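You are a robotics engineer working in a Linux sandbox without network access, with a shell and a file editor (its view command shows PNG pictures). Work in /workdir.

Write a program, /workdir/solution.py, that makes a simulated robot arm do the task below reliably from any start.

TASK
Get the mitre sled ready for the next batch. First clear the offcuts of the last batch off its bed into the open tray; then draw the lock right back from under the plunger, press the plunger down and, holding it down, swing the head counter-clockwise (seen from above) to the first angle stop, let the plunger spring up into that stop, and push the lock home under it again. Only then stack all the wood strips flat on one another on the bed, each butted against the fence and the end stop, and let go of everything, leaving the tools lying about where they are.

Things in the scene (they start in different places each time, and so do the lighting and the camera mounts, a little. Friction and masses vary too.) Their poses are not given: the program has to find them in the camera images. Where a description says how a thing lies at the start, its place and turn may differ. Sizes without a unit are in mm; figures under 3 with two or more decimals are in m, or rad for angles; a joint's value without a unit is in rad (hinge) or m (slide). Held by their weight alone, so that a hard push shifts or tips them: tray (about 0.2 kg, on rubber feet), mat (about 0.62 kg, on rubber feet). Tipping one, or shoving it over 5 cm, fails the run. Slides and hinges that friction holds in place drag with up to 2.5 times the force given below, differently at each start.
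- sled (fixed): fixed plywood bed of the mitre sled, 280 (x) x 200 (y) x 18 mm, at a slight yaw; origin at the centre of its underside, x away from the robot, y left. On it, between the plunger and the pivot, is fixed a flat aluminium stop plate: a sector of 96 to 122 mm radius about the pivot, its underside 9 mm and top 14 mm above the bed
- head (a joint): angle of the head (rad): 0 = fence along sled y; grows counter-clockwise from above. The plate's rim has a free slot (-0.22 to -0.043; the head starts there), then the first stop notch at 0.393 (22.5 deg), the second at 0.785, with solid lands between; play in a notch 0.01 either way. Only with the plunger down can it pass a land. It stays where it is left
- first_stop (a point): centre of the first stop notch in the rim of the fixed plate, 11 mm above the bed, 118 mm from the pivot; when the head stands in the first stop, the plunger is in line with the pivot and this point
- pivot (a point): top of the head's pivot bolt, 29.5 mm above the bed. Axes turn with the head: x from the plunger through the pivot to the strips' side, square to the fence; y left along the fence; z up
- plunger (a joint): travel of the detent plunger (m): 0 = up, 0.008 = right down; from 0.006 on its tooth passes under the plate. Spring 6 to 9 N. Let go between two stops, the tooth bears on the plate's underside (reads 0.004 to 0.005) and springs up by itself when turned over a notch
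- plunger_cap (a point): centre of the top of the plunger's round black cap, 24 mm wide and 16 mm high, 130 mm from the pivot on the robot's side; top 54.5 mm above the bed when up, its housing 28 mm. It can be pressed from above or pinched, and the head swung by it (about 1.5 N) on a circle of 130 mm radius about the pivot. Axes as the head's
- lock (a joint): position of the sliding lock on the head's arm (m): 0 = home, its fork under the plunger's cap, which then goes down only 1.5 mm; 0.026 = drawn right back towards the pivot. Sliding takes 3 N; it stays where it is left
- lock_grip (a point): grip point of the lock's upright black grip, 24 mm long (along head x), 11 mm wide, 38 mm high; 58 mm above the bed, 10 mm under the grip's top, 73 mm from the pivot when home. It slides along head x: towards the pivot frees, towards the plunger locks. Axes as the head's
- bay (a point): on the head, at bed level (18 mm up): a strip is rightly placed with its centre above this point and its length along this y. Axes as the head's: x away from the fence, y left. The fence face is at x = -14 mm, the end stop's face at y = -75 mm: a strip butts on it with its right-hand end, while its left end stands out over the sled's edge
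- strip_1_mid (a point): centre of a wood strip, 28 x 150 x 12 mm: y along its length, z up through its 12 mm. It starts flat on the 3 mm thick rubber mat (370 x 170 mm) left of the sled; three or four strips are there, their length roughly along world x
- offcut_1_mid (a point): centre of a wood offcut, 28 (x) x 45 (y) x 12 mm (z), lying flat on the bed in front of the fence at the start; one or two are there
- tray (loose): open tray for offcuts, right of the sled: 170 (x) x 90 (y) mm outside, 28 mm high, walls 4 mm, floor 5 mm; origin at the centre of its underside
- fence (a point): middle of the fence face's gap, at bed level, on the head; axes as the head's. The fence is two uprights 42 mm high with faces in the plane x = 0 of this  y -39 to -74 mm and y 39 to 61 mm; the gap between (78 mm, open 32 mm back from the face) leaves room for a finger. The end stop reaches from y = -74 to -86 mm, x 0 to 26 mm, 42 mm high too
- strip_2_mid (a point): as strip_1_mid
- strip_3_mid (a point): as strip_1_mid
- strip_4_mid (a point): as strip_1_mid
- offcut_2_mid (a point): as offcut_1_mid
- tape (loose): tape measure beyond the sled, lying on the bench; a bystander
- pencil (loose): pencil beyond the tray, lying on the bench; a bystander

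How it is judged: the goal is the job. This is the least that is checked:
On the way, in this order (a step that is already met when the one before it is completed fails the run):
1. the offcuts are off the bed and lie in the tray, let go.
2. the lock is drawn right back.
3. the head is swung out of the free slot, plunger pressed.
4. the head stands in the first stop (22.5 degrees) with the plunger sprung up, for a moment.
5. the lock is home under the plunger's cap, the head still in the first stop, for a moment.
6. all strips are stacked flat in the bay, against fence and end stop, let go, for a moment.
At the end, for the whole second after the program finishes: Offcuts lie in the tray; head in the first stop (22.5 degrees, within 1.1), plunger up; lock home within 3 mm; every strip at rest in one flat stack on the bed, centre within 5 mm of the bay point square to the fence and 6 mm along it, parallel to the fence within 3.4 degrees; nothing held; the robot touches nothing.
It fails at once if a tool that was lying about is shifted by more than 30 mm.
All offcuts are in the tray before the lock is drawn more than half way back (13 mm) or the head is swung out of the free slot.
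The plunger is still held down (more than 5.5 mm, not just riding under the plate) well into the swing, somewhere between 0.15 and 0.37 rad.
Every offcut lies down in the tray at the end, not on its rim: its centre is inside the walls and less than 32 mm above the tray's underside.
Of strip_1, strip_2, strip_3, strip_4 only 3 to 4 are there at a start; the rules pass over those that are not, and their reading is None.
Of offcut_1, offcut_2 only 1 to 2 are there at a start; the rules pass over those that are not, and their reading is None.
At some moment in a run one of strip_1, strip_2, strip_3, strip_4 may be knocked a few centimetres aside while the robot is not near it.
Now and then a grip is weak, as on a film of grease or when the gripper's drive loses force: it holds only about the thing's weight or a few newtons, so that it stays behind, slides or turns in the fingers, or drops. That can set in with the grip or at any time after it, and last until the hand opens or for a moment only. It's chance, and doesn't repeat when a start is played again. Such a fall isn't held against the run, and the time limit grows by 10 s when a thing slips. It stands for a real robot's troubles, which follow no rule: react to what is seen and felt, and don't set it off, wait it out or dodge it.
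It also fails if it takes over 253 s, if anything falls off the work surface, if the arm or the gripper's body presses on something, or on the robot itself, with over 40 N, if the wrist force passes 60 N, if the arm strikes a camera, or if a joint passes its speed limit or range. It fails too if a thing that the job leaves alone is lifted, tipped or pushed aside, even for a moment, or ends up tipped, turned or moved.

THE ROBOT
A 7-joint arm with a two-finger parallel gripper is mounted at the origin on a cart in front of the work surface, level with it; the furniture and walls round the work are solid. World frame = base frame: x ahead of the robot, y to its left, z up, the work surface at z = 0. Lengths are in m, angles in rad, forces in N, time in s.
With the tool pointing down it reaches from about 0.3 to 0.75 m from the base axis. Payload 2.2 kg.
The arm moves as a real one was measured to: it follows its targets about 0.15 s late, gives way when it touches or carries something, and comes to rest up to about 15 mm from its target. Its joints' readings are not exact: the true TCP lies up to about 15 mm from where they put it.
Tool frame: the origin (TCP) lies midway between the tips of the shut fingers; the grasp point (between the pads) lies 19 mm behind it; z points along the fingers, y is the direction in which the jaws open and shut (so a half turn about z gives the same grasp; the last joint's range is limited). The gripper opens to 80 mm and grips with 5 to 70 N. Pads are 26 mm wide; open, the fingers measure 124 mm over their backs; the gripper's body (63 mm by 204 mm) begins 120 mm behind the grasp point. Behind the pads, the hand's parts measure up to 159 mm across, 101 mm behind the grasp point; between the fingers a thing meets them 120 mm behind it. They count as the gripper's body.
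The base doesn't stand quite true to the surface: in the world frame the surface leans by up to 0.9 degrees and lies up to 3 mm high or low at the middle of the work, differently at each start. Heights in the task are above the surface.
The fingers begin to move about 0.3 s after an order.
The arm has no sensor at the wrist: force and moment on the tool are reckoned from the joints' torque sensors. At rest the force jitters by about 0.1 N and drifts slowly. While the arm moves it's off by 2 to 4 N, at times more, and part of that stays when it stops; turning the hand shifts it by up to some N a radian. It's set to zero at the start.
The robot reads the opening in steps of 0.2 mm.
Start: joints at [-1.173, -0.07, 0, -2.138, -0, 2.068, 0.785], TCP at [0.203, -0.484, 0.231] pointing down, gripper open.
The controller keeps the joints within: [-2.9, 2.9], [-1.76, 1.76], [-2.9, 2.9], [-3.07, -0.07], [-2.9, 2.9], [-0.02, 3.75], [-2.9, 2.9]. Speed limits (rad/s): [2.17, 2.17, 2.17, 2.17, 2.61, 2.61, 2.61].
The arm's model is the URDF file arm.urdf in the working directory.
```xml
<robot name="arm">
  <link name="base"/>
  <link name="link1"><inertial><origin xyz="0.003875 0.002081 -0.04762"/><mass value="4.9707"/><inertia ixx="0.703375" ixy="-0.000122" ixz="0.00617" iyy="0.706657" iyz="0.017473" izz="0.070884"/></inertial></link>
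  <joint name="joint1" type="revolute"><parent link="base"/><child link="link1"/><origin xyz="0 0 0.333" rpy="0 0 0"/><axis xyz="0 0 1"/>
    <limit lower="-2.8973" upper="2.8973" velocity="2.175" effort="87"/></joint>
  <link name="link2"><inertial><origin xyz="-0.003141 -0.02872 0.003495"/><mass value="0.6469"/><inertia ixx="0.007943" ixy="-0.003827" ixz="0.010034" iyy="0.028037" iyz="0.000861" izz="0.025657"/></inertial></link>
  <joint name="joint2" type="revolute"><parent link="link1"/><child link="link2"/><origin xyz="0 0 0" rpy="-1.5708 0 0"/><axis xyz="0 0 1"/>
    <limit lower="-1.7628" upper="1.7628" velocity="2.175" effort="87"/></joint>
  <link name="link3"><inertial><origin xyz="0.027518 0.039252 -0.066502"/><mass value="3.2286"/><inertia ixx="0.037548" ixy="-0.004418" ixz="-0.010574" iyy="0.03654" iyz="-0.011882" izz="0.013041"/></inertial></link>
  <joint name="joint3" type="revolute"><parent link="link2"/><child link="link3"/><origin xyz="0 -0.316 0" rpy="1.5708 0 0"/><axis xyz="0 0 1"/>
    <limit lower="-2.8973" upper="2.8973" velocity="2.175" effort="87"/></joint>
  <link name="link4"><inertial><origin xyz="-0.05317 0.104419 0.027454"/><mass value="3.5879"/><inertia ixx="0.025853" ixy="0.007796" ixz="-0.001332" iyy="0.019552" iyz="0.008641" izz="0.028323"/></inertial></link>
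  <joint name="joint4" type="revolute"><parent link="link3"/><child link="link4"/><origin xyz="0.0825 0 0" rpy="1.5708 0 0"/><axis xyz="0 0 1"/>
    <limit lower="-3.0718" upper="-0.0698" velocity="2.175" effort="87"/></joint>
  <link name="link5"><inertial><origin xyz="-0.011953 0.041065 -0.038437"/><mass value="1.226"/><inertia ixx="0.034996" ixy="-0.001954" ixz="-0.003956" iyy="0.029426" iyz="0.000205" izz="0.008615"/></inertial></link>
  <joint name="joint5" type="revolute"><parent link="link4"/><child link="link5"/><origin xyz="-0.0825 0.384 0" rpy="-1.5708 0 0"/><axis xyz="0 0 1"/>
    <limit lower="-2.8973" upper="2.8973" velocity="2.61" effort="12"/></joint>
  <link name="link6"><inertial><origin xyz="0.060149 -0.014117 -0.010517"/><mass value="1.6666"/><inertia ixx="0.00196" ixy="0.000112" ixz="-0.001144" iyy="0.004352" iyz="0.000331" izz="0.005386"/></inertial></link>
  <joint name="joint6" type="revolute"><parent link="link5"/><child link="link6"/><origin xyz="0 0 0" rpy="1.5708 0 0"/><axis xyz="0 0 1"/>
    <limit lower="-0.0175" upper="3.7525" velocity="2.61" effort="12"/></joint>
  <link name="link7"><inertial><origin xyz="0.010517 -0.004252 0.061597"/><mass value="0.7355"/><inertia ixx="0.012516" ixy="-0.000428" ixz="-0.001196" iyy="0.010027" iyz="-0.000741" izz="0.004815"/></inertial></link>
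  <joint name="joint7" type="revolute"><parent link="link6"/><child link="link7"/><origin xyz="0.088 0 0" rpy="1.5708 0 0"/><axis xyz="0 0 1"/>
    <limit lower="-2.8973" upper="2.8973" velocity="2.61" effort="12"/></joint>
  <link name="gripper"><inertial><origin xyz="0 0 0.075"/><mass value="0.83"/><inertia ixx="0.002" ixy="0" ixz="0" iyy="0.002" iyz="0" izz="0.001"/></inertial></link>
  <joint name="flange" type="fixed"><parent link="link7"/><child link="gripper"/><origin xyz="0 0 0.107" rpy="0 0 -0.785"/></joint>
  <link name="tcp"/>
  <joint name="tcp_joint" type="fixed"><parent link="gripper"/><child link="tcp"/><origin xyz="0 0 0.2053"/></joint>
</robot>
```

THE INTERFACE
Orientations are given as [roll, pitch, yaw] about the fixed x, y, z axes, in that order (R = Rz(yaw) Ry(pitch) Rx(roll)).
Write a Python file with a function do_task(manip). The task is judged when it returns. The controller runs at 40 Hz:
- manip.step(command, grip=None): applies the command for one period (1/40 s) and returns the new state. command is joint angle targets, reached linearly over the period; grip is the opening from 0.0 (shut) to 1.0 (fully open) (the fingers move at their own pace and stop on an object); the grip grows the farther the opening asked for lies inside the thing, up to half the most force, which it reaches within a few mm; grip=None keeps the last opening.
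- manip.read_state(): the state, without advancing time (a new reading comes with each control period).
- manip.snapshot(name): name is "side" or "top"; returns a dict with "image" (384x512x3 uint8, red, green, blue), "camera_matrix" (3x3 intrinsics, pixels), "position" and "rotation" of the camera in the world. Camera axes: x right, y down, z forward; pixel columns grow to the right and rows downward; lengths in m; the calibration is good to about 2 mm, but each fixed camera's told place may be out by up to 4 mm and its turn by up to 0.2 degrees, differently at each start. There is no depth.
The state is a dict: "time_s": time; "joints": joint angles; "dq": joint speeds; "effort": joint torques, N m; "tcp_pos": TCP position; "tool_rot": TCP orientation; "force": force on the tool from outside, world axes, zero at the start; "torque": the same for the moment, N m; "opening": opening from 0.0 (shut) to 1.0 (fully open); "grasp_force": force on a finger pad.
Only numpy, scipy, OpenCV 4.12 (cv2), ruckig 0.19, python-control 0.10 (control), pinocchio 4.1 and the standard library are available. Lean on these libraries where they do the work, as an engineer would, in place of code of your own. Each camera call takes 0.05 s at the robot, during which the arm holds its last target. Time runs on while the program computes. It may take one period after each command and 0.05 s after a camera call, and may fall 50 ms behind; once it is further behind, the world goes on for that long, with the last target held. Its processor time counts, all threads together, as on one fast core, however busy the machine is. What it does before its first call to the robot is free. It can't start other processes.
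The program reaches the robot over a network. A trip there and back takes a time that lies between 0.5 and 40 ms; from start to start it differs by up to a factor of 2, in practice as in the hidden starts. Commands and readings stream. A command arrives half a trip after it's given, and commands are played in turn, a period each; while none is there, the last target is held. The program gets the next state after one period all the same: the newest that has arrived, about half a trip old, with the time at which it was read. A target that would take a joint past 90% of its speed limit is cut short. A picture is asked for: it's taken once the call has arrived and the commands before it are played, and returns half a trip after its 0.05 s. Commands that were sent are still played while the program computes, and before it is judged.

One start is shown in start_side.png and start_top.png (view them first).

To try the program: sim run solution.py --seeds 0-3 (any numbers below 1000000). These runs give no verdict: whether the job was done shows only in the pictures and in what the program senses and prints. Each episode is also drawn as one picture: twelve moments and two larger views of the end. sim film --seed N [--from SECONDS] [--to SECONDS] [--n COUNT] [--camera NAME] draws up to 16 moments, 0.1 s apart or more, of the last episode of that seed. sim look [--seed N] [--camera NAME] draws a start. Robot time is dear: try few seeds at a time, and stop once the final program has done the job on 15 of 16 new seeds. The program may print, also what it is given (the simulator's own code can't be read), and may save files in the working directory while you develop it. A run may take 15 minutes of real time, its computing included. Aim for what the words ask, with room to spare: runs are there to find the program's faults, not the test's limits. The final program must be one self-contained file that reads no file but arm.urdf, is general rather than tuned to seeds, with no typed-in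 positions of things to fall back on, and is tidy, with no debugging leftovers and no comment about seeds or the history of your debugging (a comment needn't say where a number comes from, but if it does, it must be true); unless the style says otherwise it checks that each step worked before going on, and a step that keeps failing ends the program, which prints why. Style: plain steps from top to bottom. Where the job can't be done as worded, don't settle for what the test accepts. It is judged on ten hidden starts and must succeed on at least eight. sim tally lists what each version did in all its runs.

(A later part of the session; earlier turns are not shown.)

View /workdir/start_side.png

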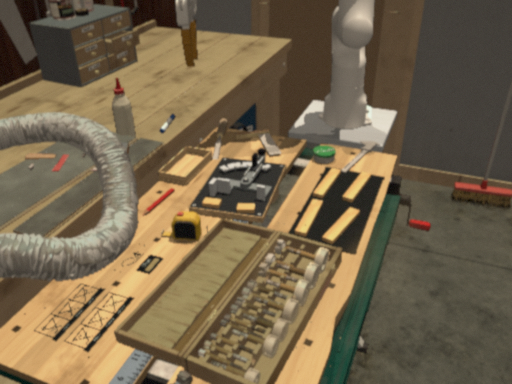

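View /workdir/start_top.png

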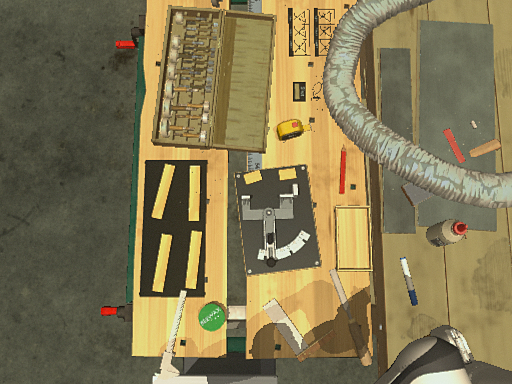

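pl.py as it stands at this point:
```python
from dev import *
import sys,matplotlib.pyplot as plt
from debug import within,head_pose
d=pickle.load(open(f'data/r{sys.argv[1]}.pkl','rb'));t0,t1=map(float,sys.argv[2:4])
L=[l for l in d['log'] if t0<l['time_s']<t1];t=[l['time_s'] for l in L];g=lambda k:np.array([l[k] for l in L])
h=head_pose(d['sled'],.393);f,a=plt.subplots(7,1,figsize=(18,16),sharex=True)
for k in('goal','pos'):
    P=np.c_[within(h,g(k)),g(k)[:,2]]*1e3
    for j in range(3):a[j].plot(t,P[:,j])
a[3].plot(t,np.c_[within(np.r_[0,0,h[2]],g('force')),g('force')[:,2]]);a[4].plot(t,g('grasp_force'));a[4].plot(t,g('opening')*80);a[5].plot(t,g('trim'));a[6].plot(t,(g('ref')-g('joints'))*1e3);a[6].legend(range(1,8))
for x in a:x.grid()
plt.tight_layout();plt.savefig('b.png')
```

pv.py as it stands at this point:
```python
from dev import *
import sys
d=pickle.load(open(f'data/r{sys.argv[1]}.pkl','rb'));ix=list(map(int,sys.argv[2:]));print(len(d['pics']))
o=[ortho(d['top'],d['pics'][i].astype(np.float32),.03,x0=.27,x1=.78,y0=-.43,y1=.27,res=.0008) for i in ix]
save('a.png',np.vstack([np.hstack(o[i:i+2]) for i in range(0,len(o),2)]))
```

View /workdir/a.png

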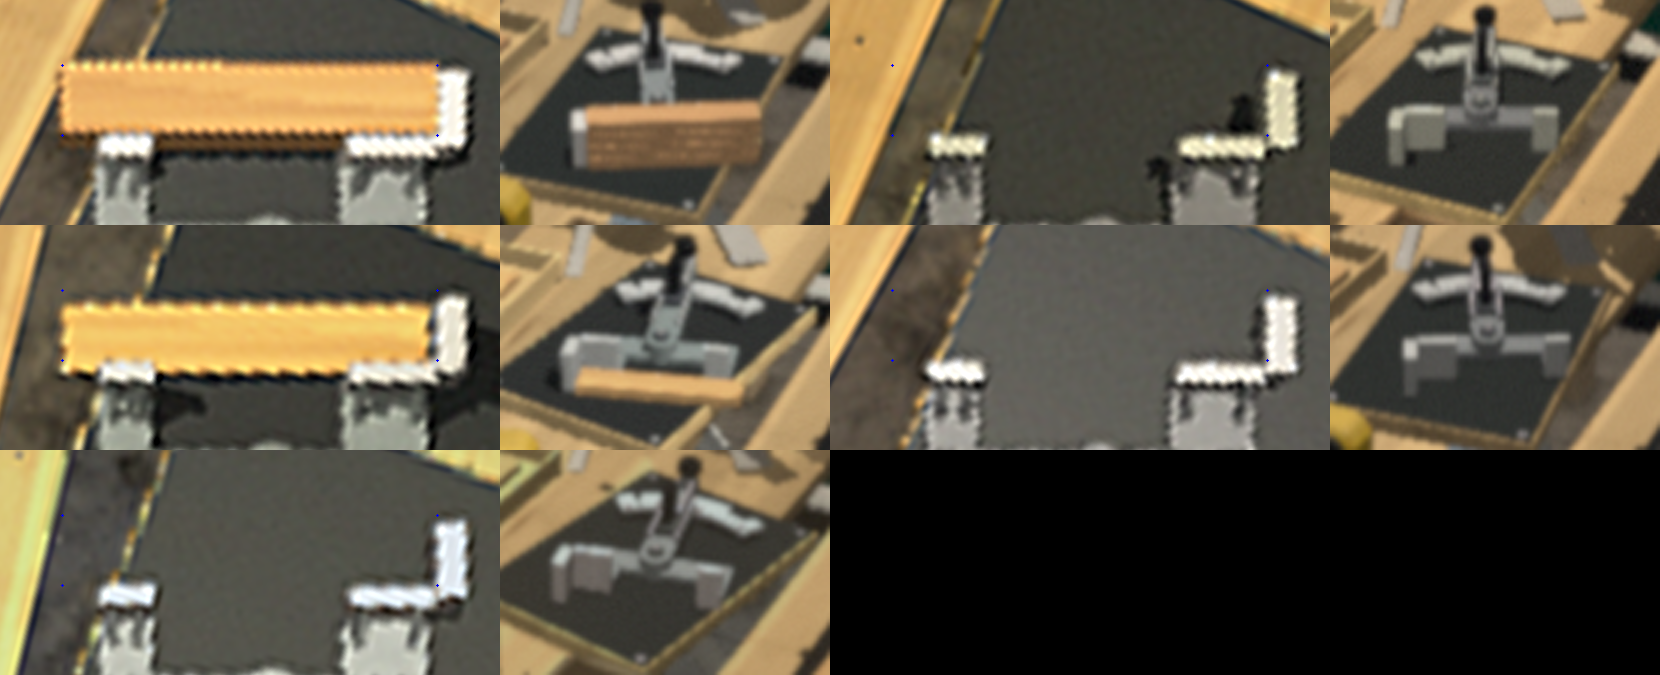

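```bash
cd /workdir; python3 pl.py 406050 103.5 114; cp b.png c.png;  python3 pl.py 369939 66 70
```

View /workdir/c.png

View /workdir/b.png

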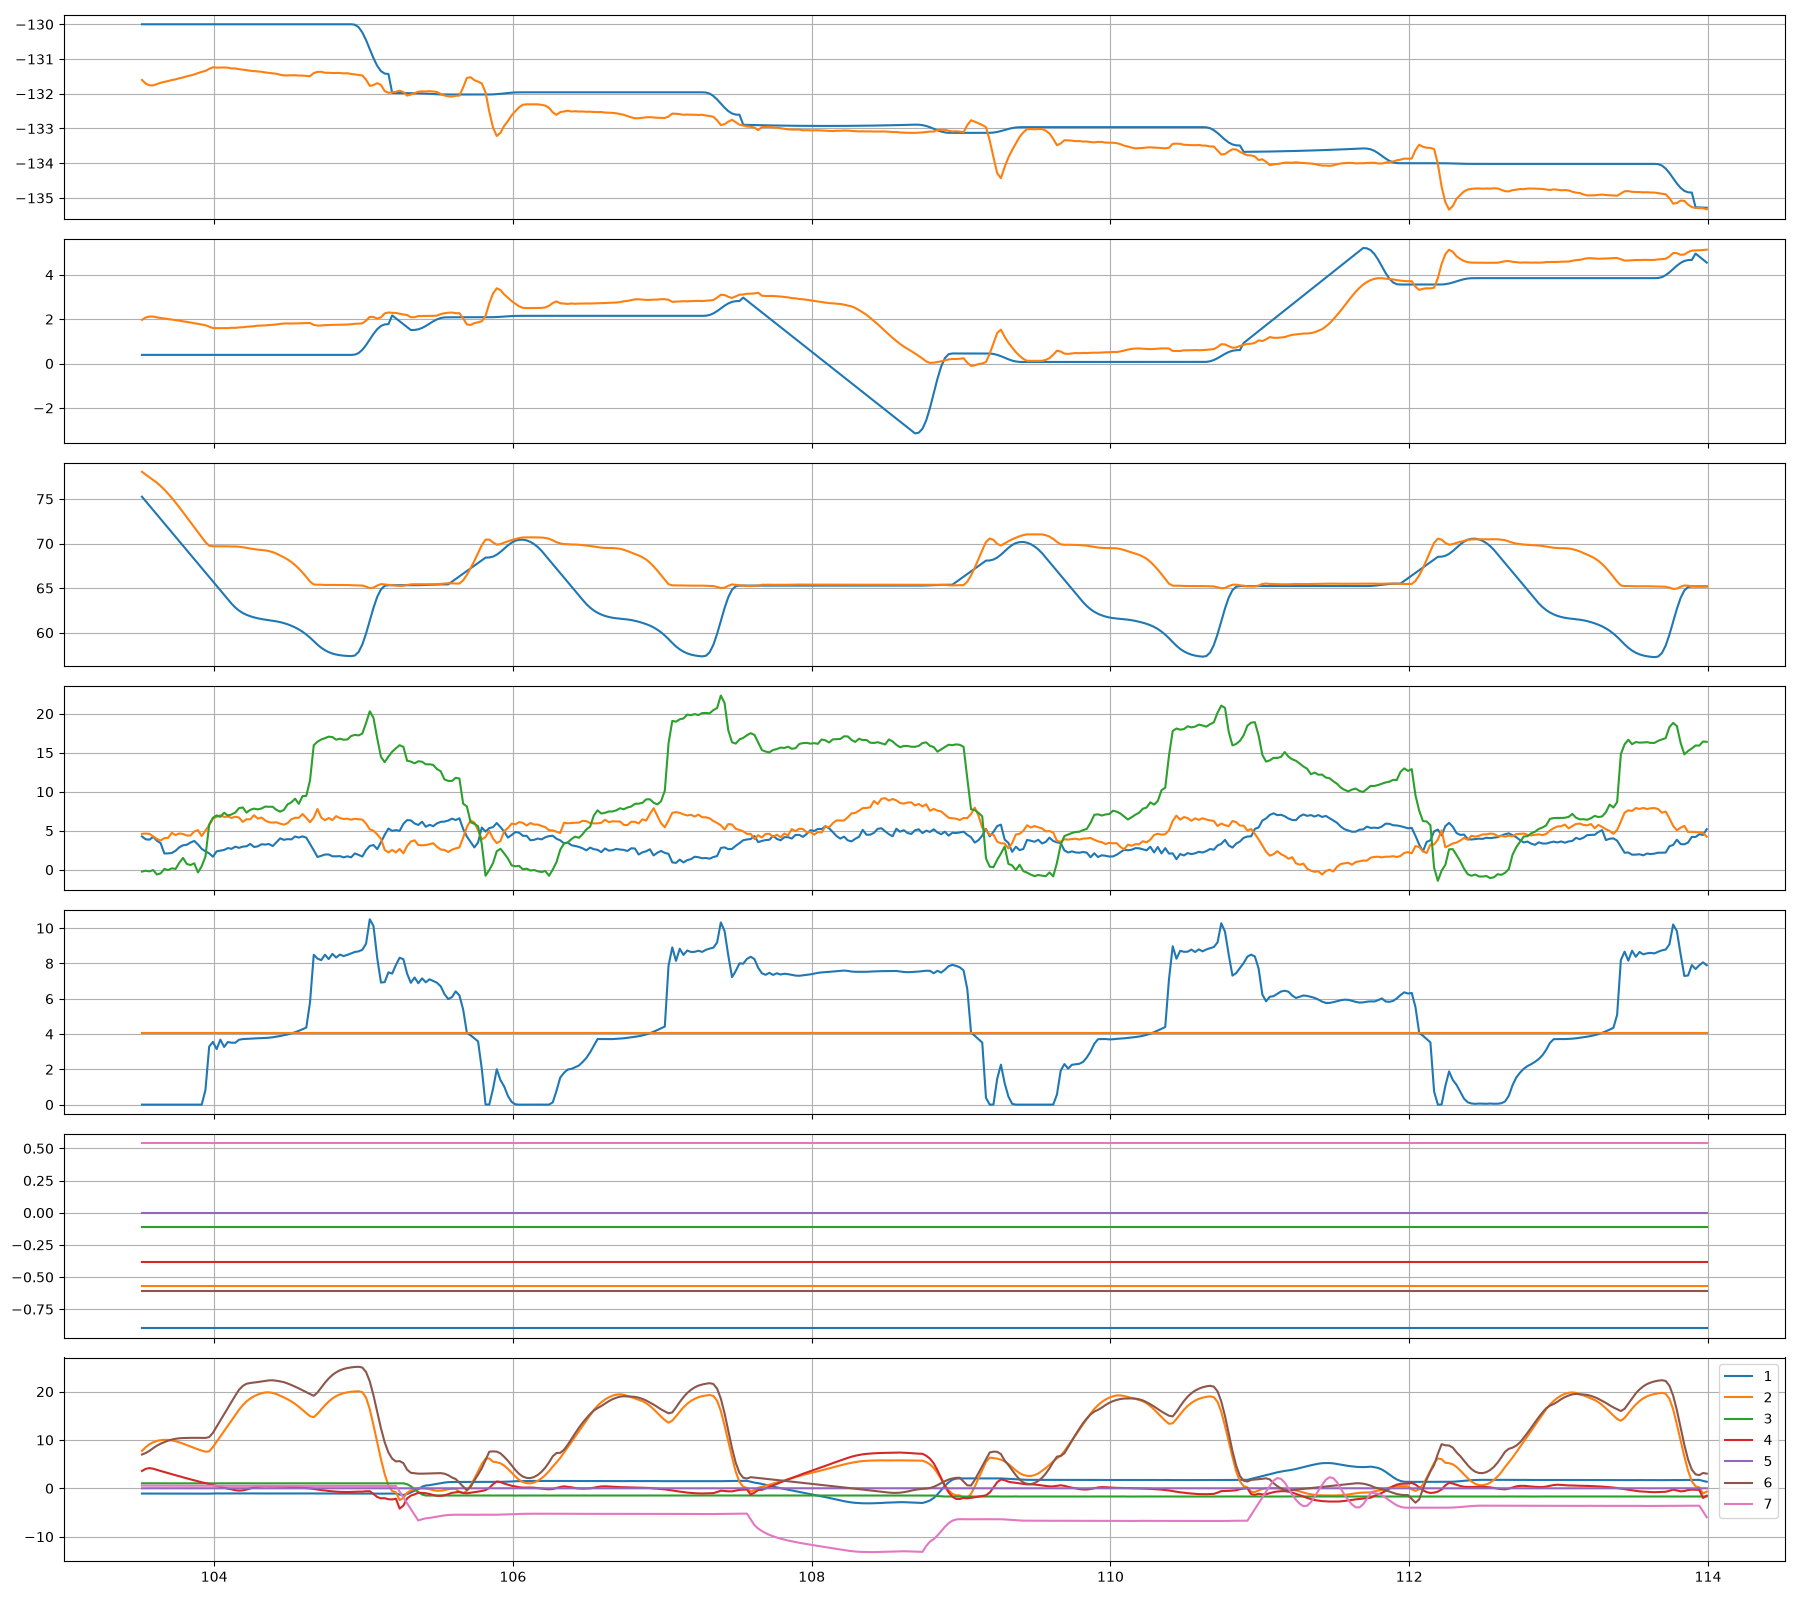

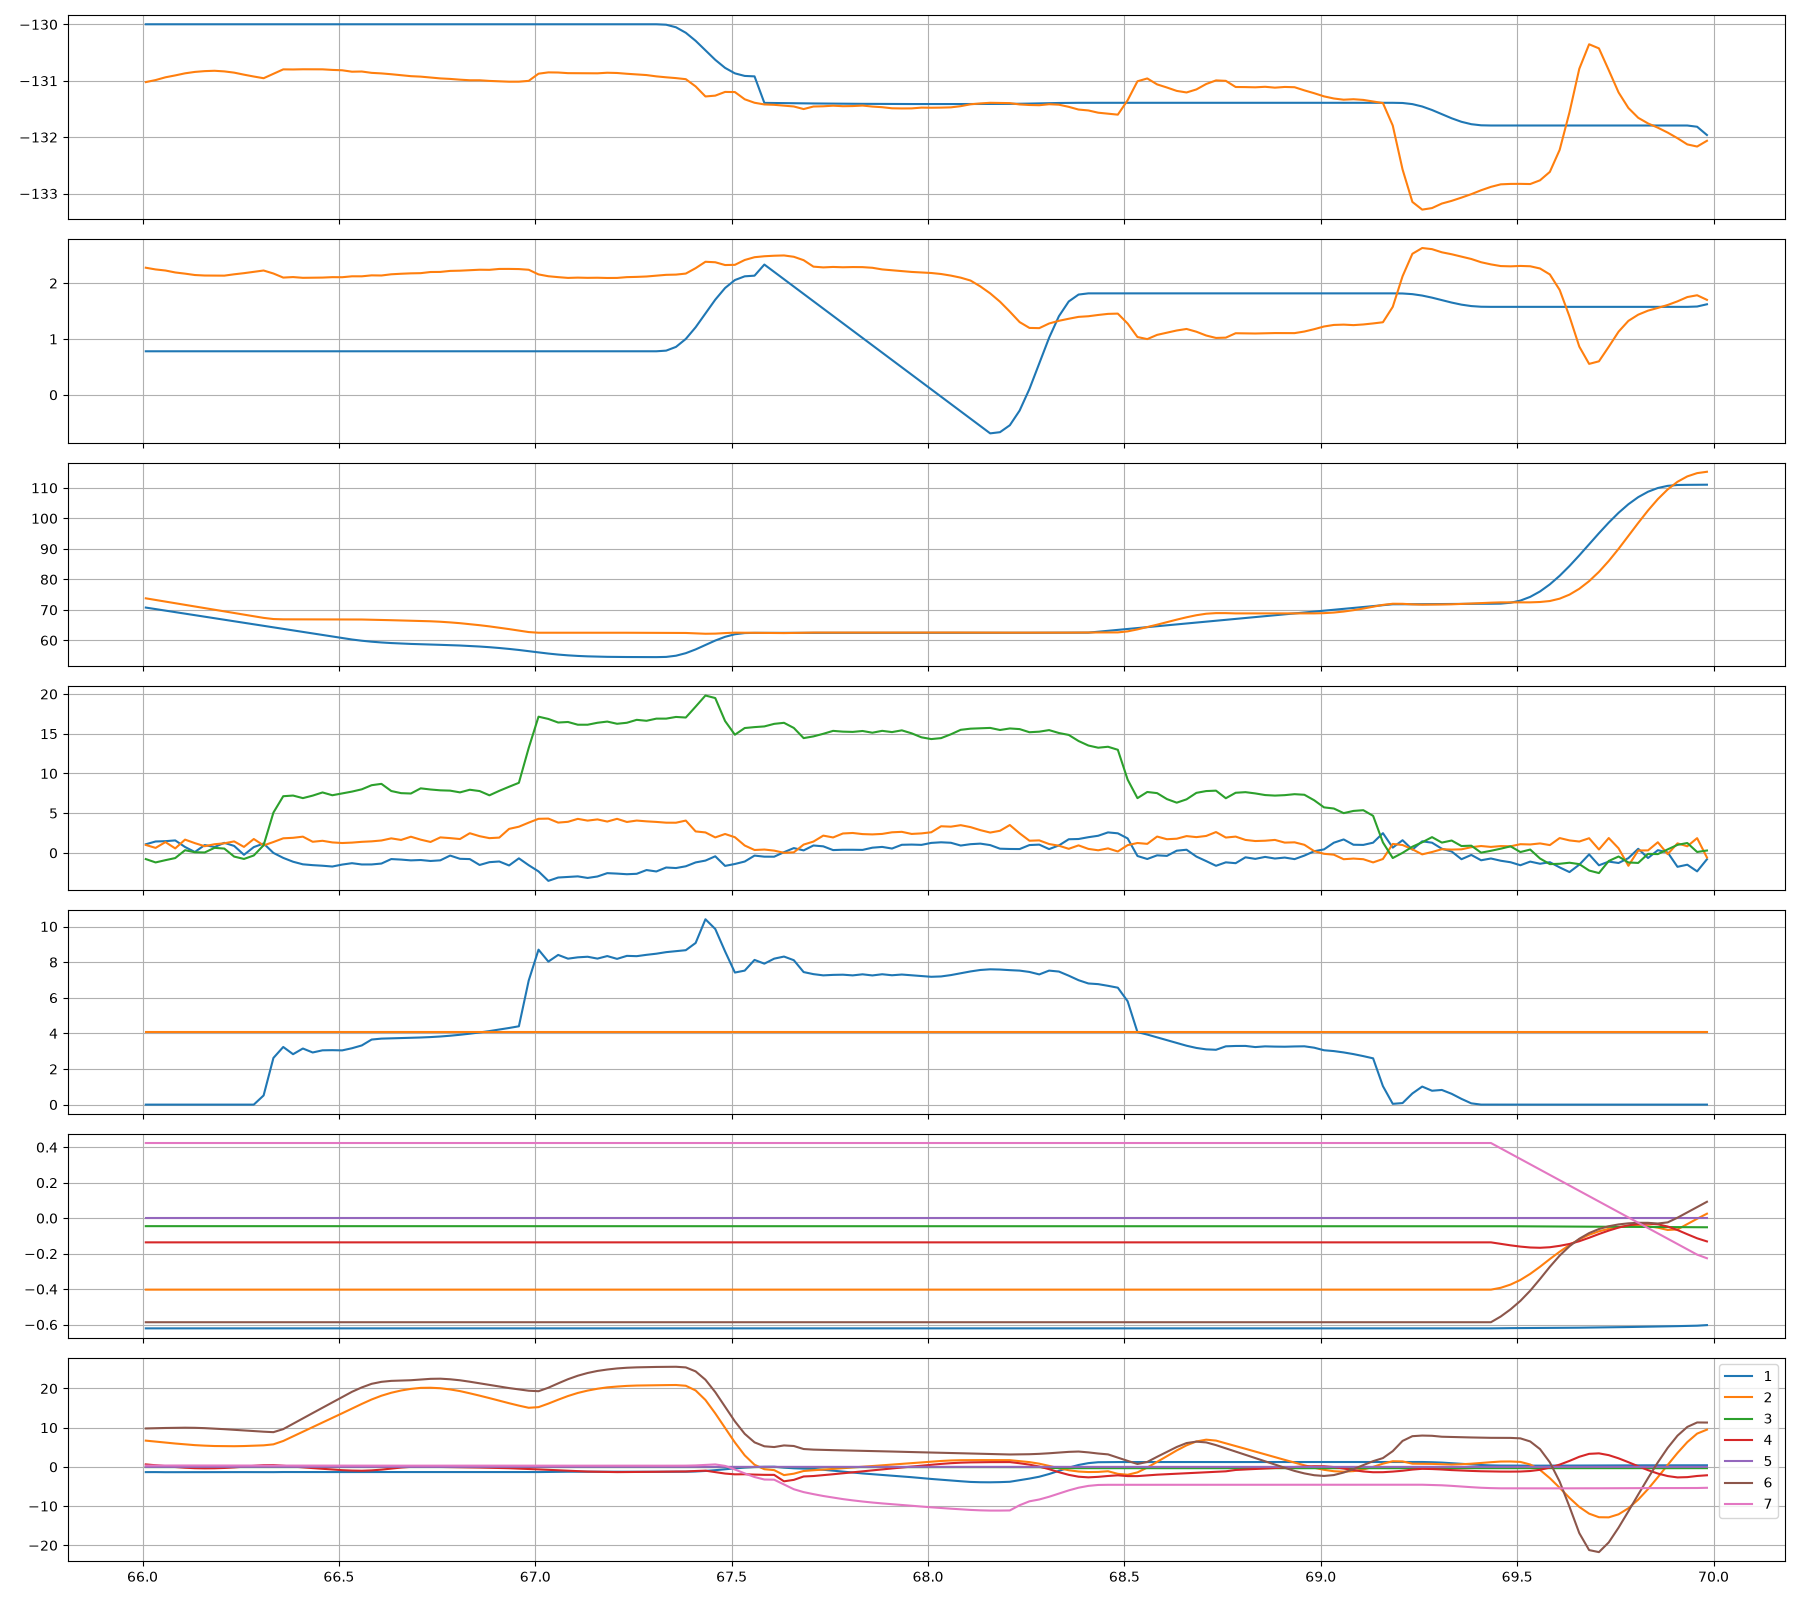

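```bash
cd /workdir; cp debug.py ex3.py; cat >> ex3.py <<'E'
def do_task(manip):
    scene = Scene(Picture(manip));arm = Arm(manip, scene.sled[:2]);look(arm, scene);calibrate(arm, scene);clear_offcuts(arm, scene);slide_lock(arm, scene, LOCK_TRAVEL)
    arm.width = 0.004
    arm.travel(at(scene.head, (-CAP_R, 0), CAP_Z + 0.008), scene.head[2]);arm.settle()
    def see(t):
        p=Picture(manip,1);PICS.append(p.rgb);print('SEE',t,'tool %.3f head %.3f'%(bearing(arm,scene),find_head_angle(p,scene.sled)))
    see('start')
    for t in(.37,.38,.39,.40,.41,.42,.43,.44,.425,.41,.395,.38):
        press_plunger(arm);see('pressed');swing(arm,scene,t);see('swung');r=let_plunger_up(arm);see('up %s'%r)
    look(arm,scene);dump(arm,scene)
E
sim run ex3.py --seeds 3 | grep -e SEE -e look -e seed -e risen; python3 pv.py 368494 2 10
```

View /workdir/a.png

```text
seed 3: ran (85.65 s, 0.69 s of it while the program computed)
      2.4 look angle -0.099 lock -1.0 | open 39.9 gf 0.0
      31.2 look angle -0.099 lock -1.0 | open 39.9 gf 0.0
      40.0 look angle -0.114 lock 24.5 | open 39.9 gf 0.0
    SEE start tool -0.117 head -0.114
    SEE pressed tool -0.121 head -0.114
    SEE swung tool 0.370 head 0.390
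      48.2 risen 4.3 | open 4.1 gf 0.2
    SEE up False tool 0.374 head 0.390
    SEE pressed tool 0.372 head 0.396
    SEE swung tool 0.381 head 0.402
      51.7 risen 9.1 | open 4.1 gf 0.1
    SEE up True tool 0.369 head 0.402
    SEE pressed tool 0.373 head 0.411
    SEE swung tool 0.391 head 0.429
      54.9 risen 4.3 | open 4.1 gf 0.2
    SEE up False tool 0.395 head 0.429
    SEE pressed tool 0.393 head 0.429
    SEE swung tool 0.400 head 0.438
      57.9 risen 4.4 | open 4.1 gf 0.1
    SEE up False tool 0.404 head 0.435
    SEE pressed tool 0.403 head 0.441
    SEE swung tool 0.411 head 0.447
      60.9 risen 4.3 | open 4.1 gf 0.2
    SEE up False tool 0.415 head 0.447
    SEE pressed tool 0.414 head 0.450
    SEE swung tool 0.420 head 0.456
      63.9 risen 4.3 | open 4.1 gf 0.1
    SEE up False tool 0.425 head 0.456
    SEE pressed tool 0.423 head 0.459
    SEE swung tool 0.431 head 0.471
      66.9 risen 4.3 | open 4.1 gf 0.2
    SEE up False tool 0.436 head 0.471
    SEE pressed tool 0.435 head 0.471
    SEE swung tool 0.440 head 0.477
      69.8 risen 4.4 | open 4.1 gf 0.1
    SEE up False tool 0.444 head 0.477
    SEE pressed tool 0.442 head 0.480
    SEE swung tool 0.422 head 0.459
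      72.8 risen 4.7 | open 4.1 gf 0.0
    SEE up False tool 0.422 head 0.459
    SEE pressed tool 0.422 head 0.462
    SEE swung tool 0.405 head 0.447
      75.7 risen 4.6 | open 4.1 gf 0.1
    SEE up False tool 0.408 head 0.447
    SEE pressed tool 0.407 head 0.447
    SEE swung tool 0.391 head 0.435
      78.6 risen 4.7 | open 4.1 gf 0.0
    SEE up False tool 0.392 head 0.435
    SEE pressed tool 0.392 head 0.438
    SEE swung tool 0.376 head 0.423
      81.6 risen 4.6 | open 4.1 gf 0.1
    SEE up False tool 0.378 head 0.423
      84.0 look angle 0.423 lock 25.5 | open 39.9 gf 0.0
seed 3 drawn, picture: /workdir/pics/film_17_3.png
41
```

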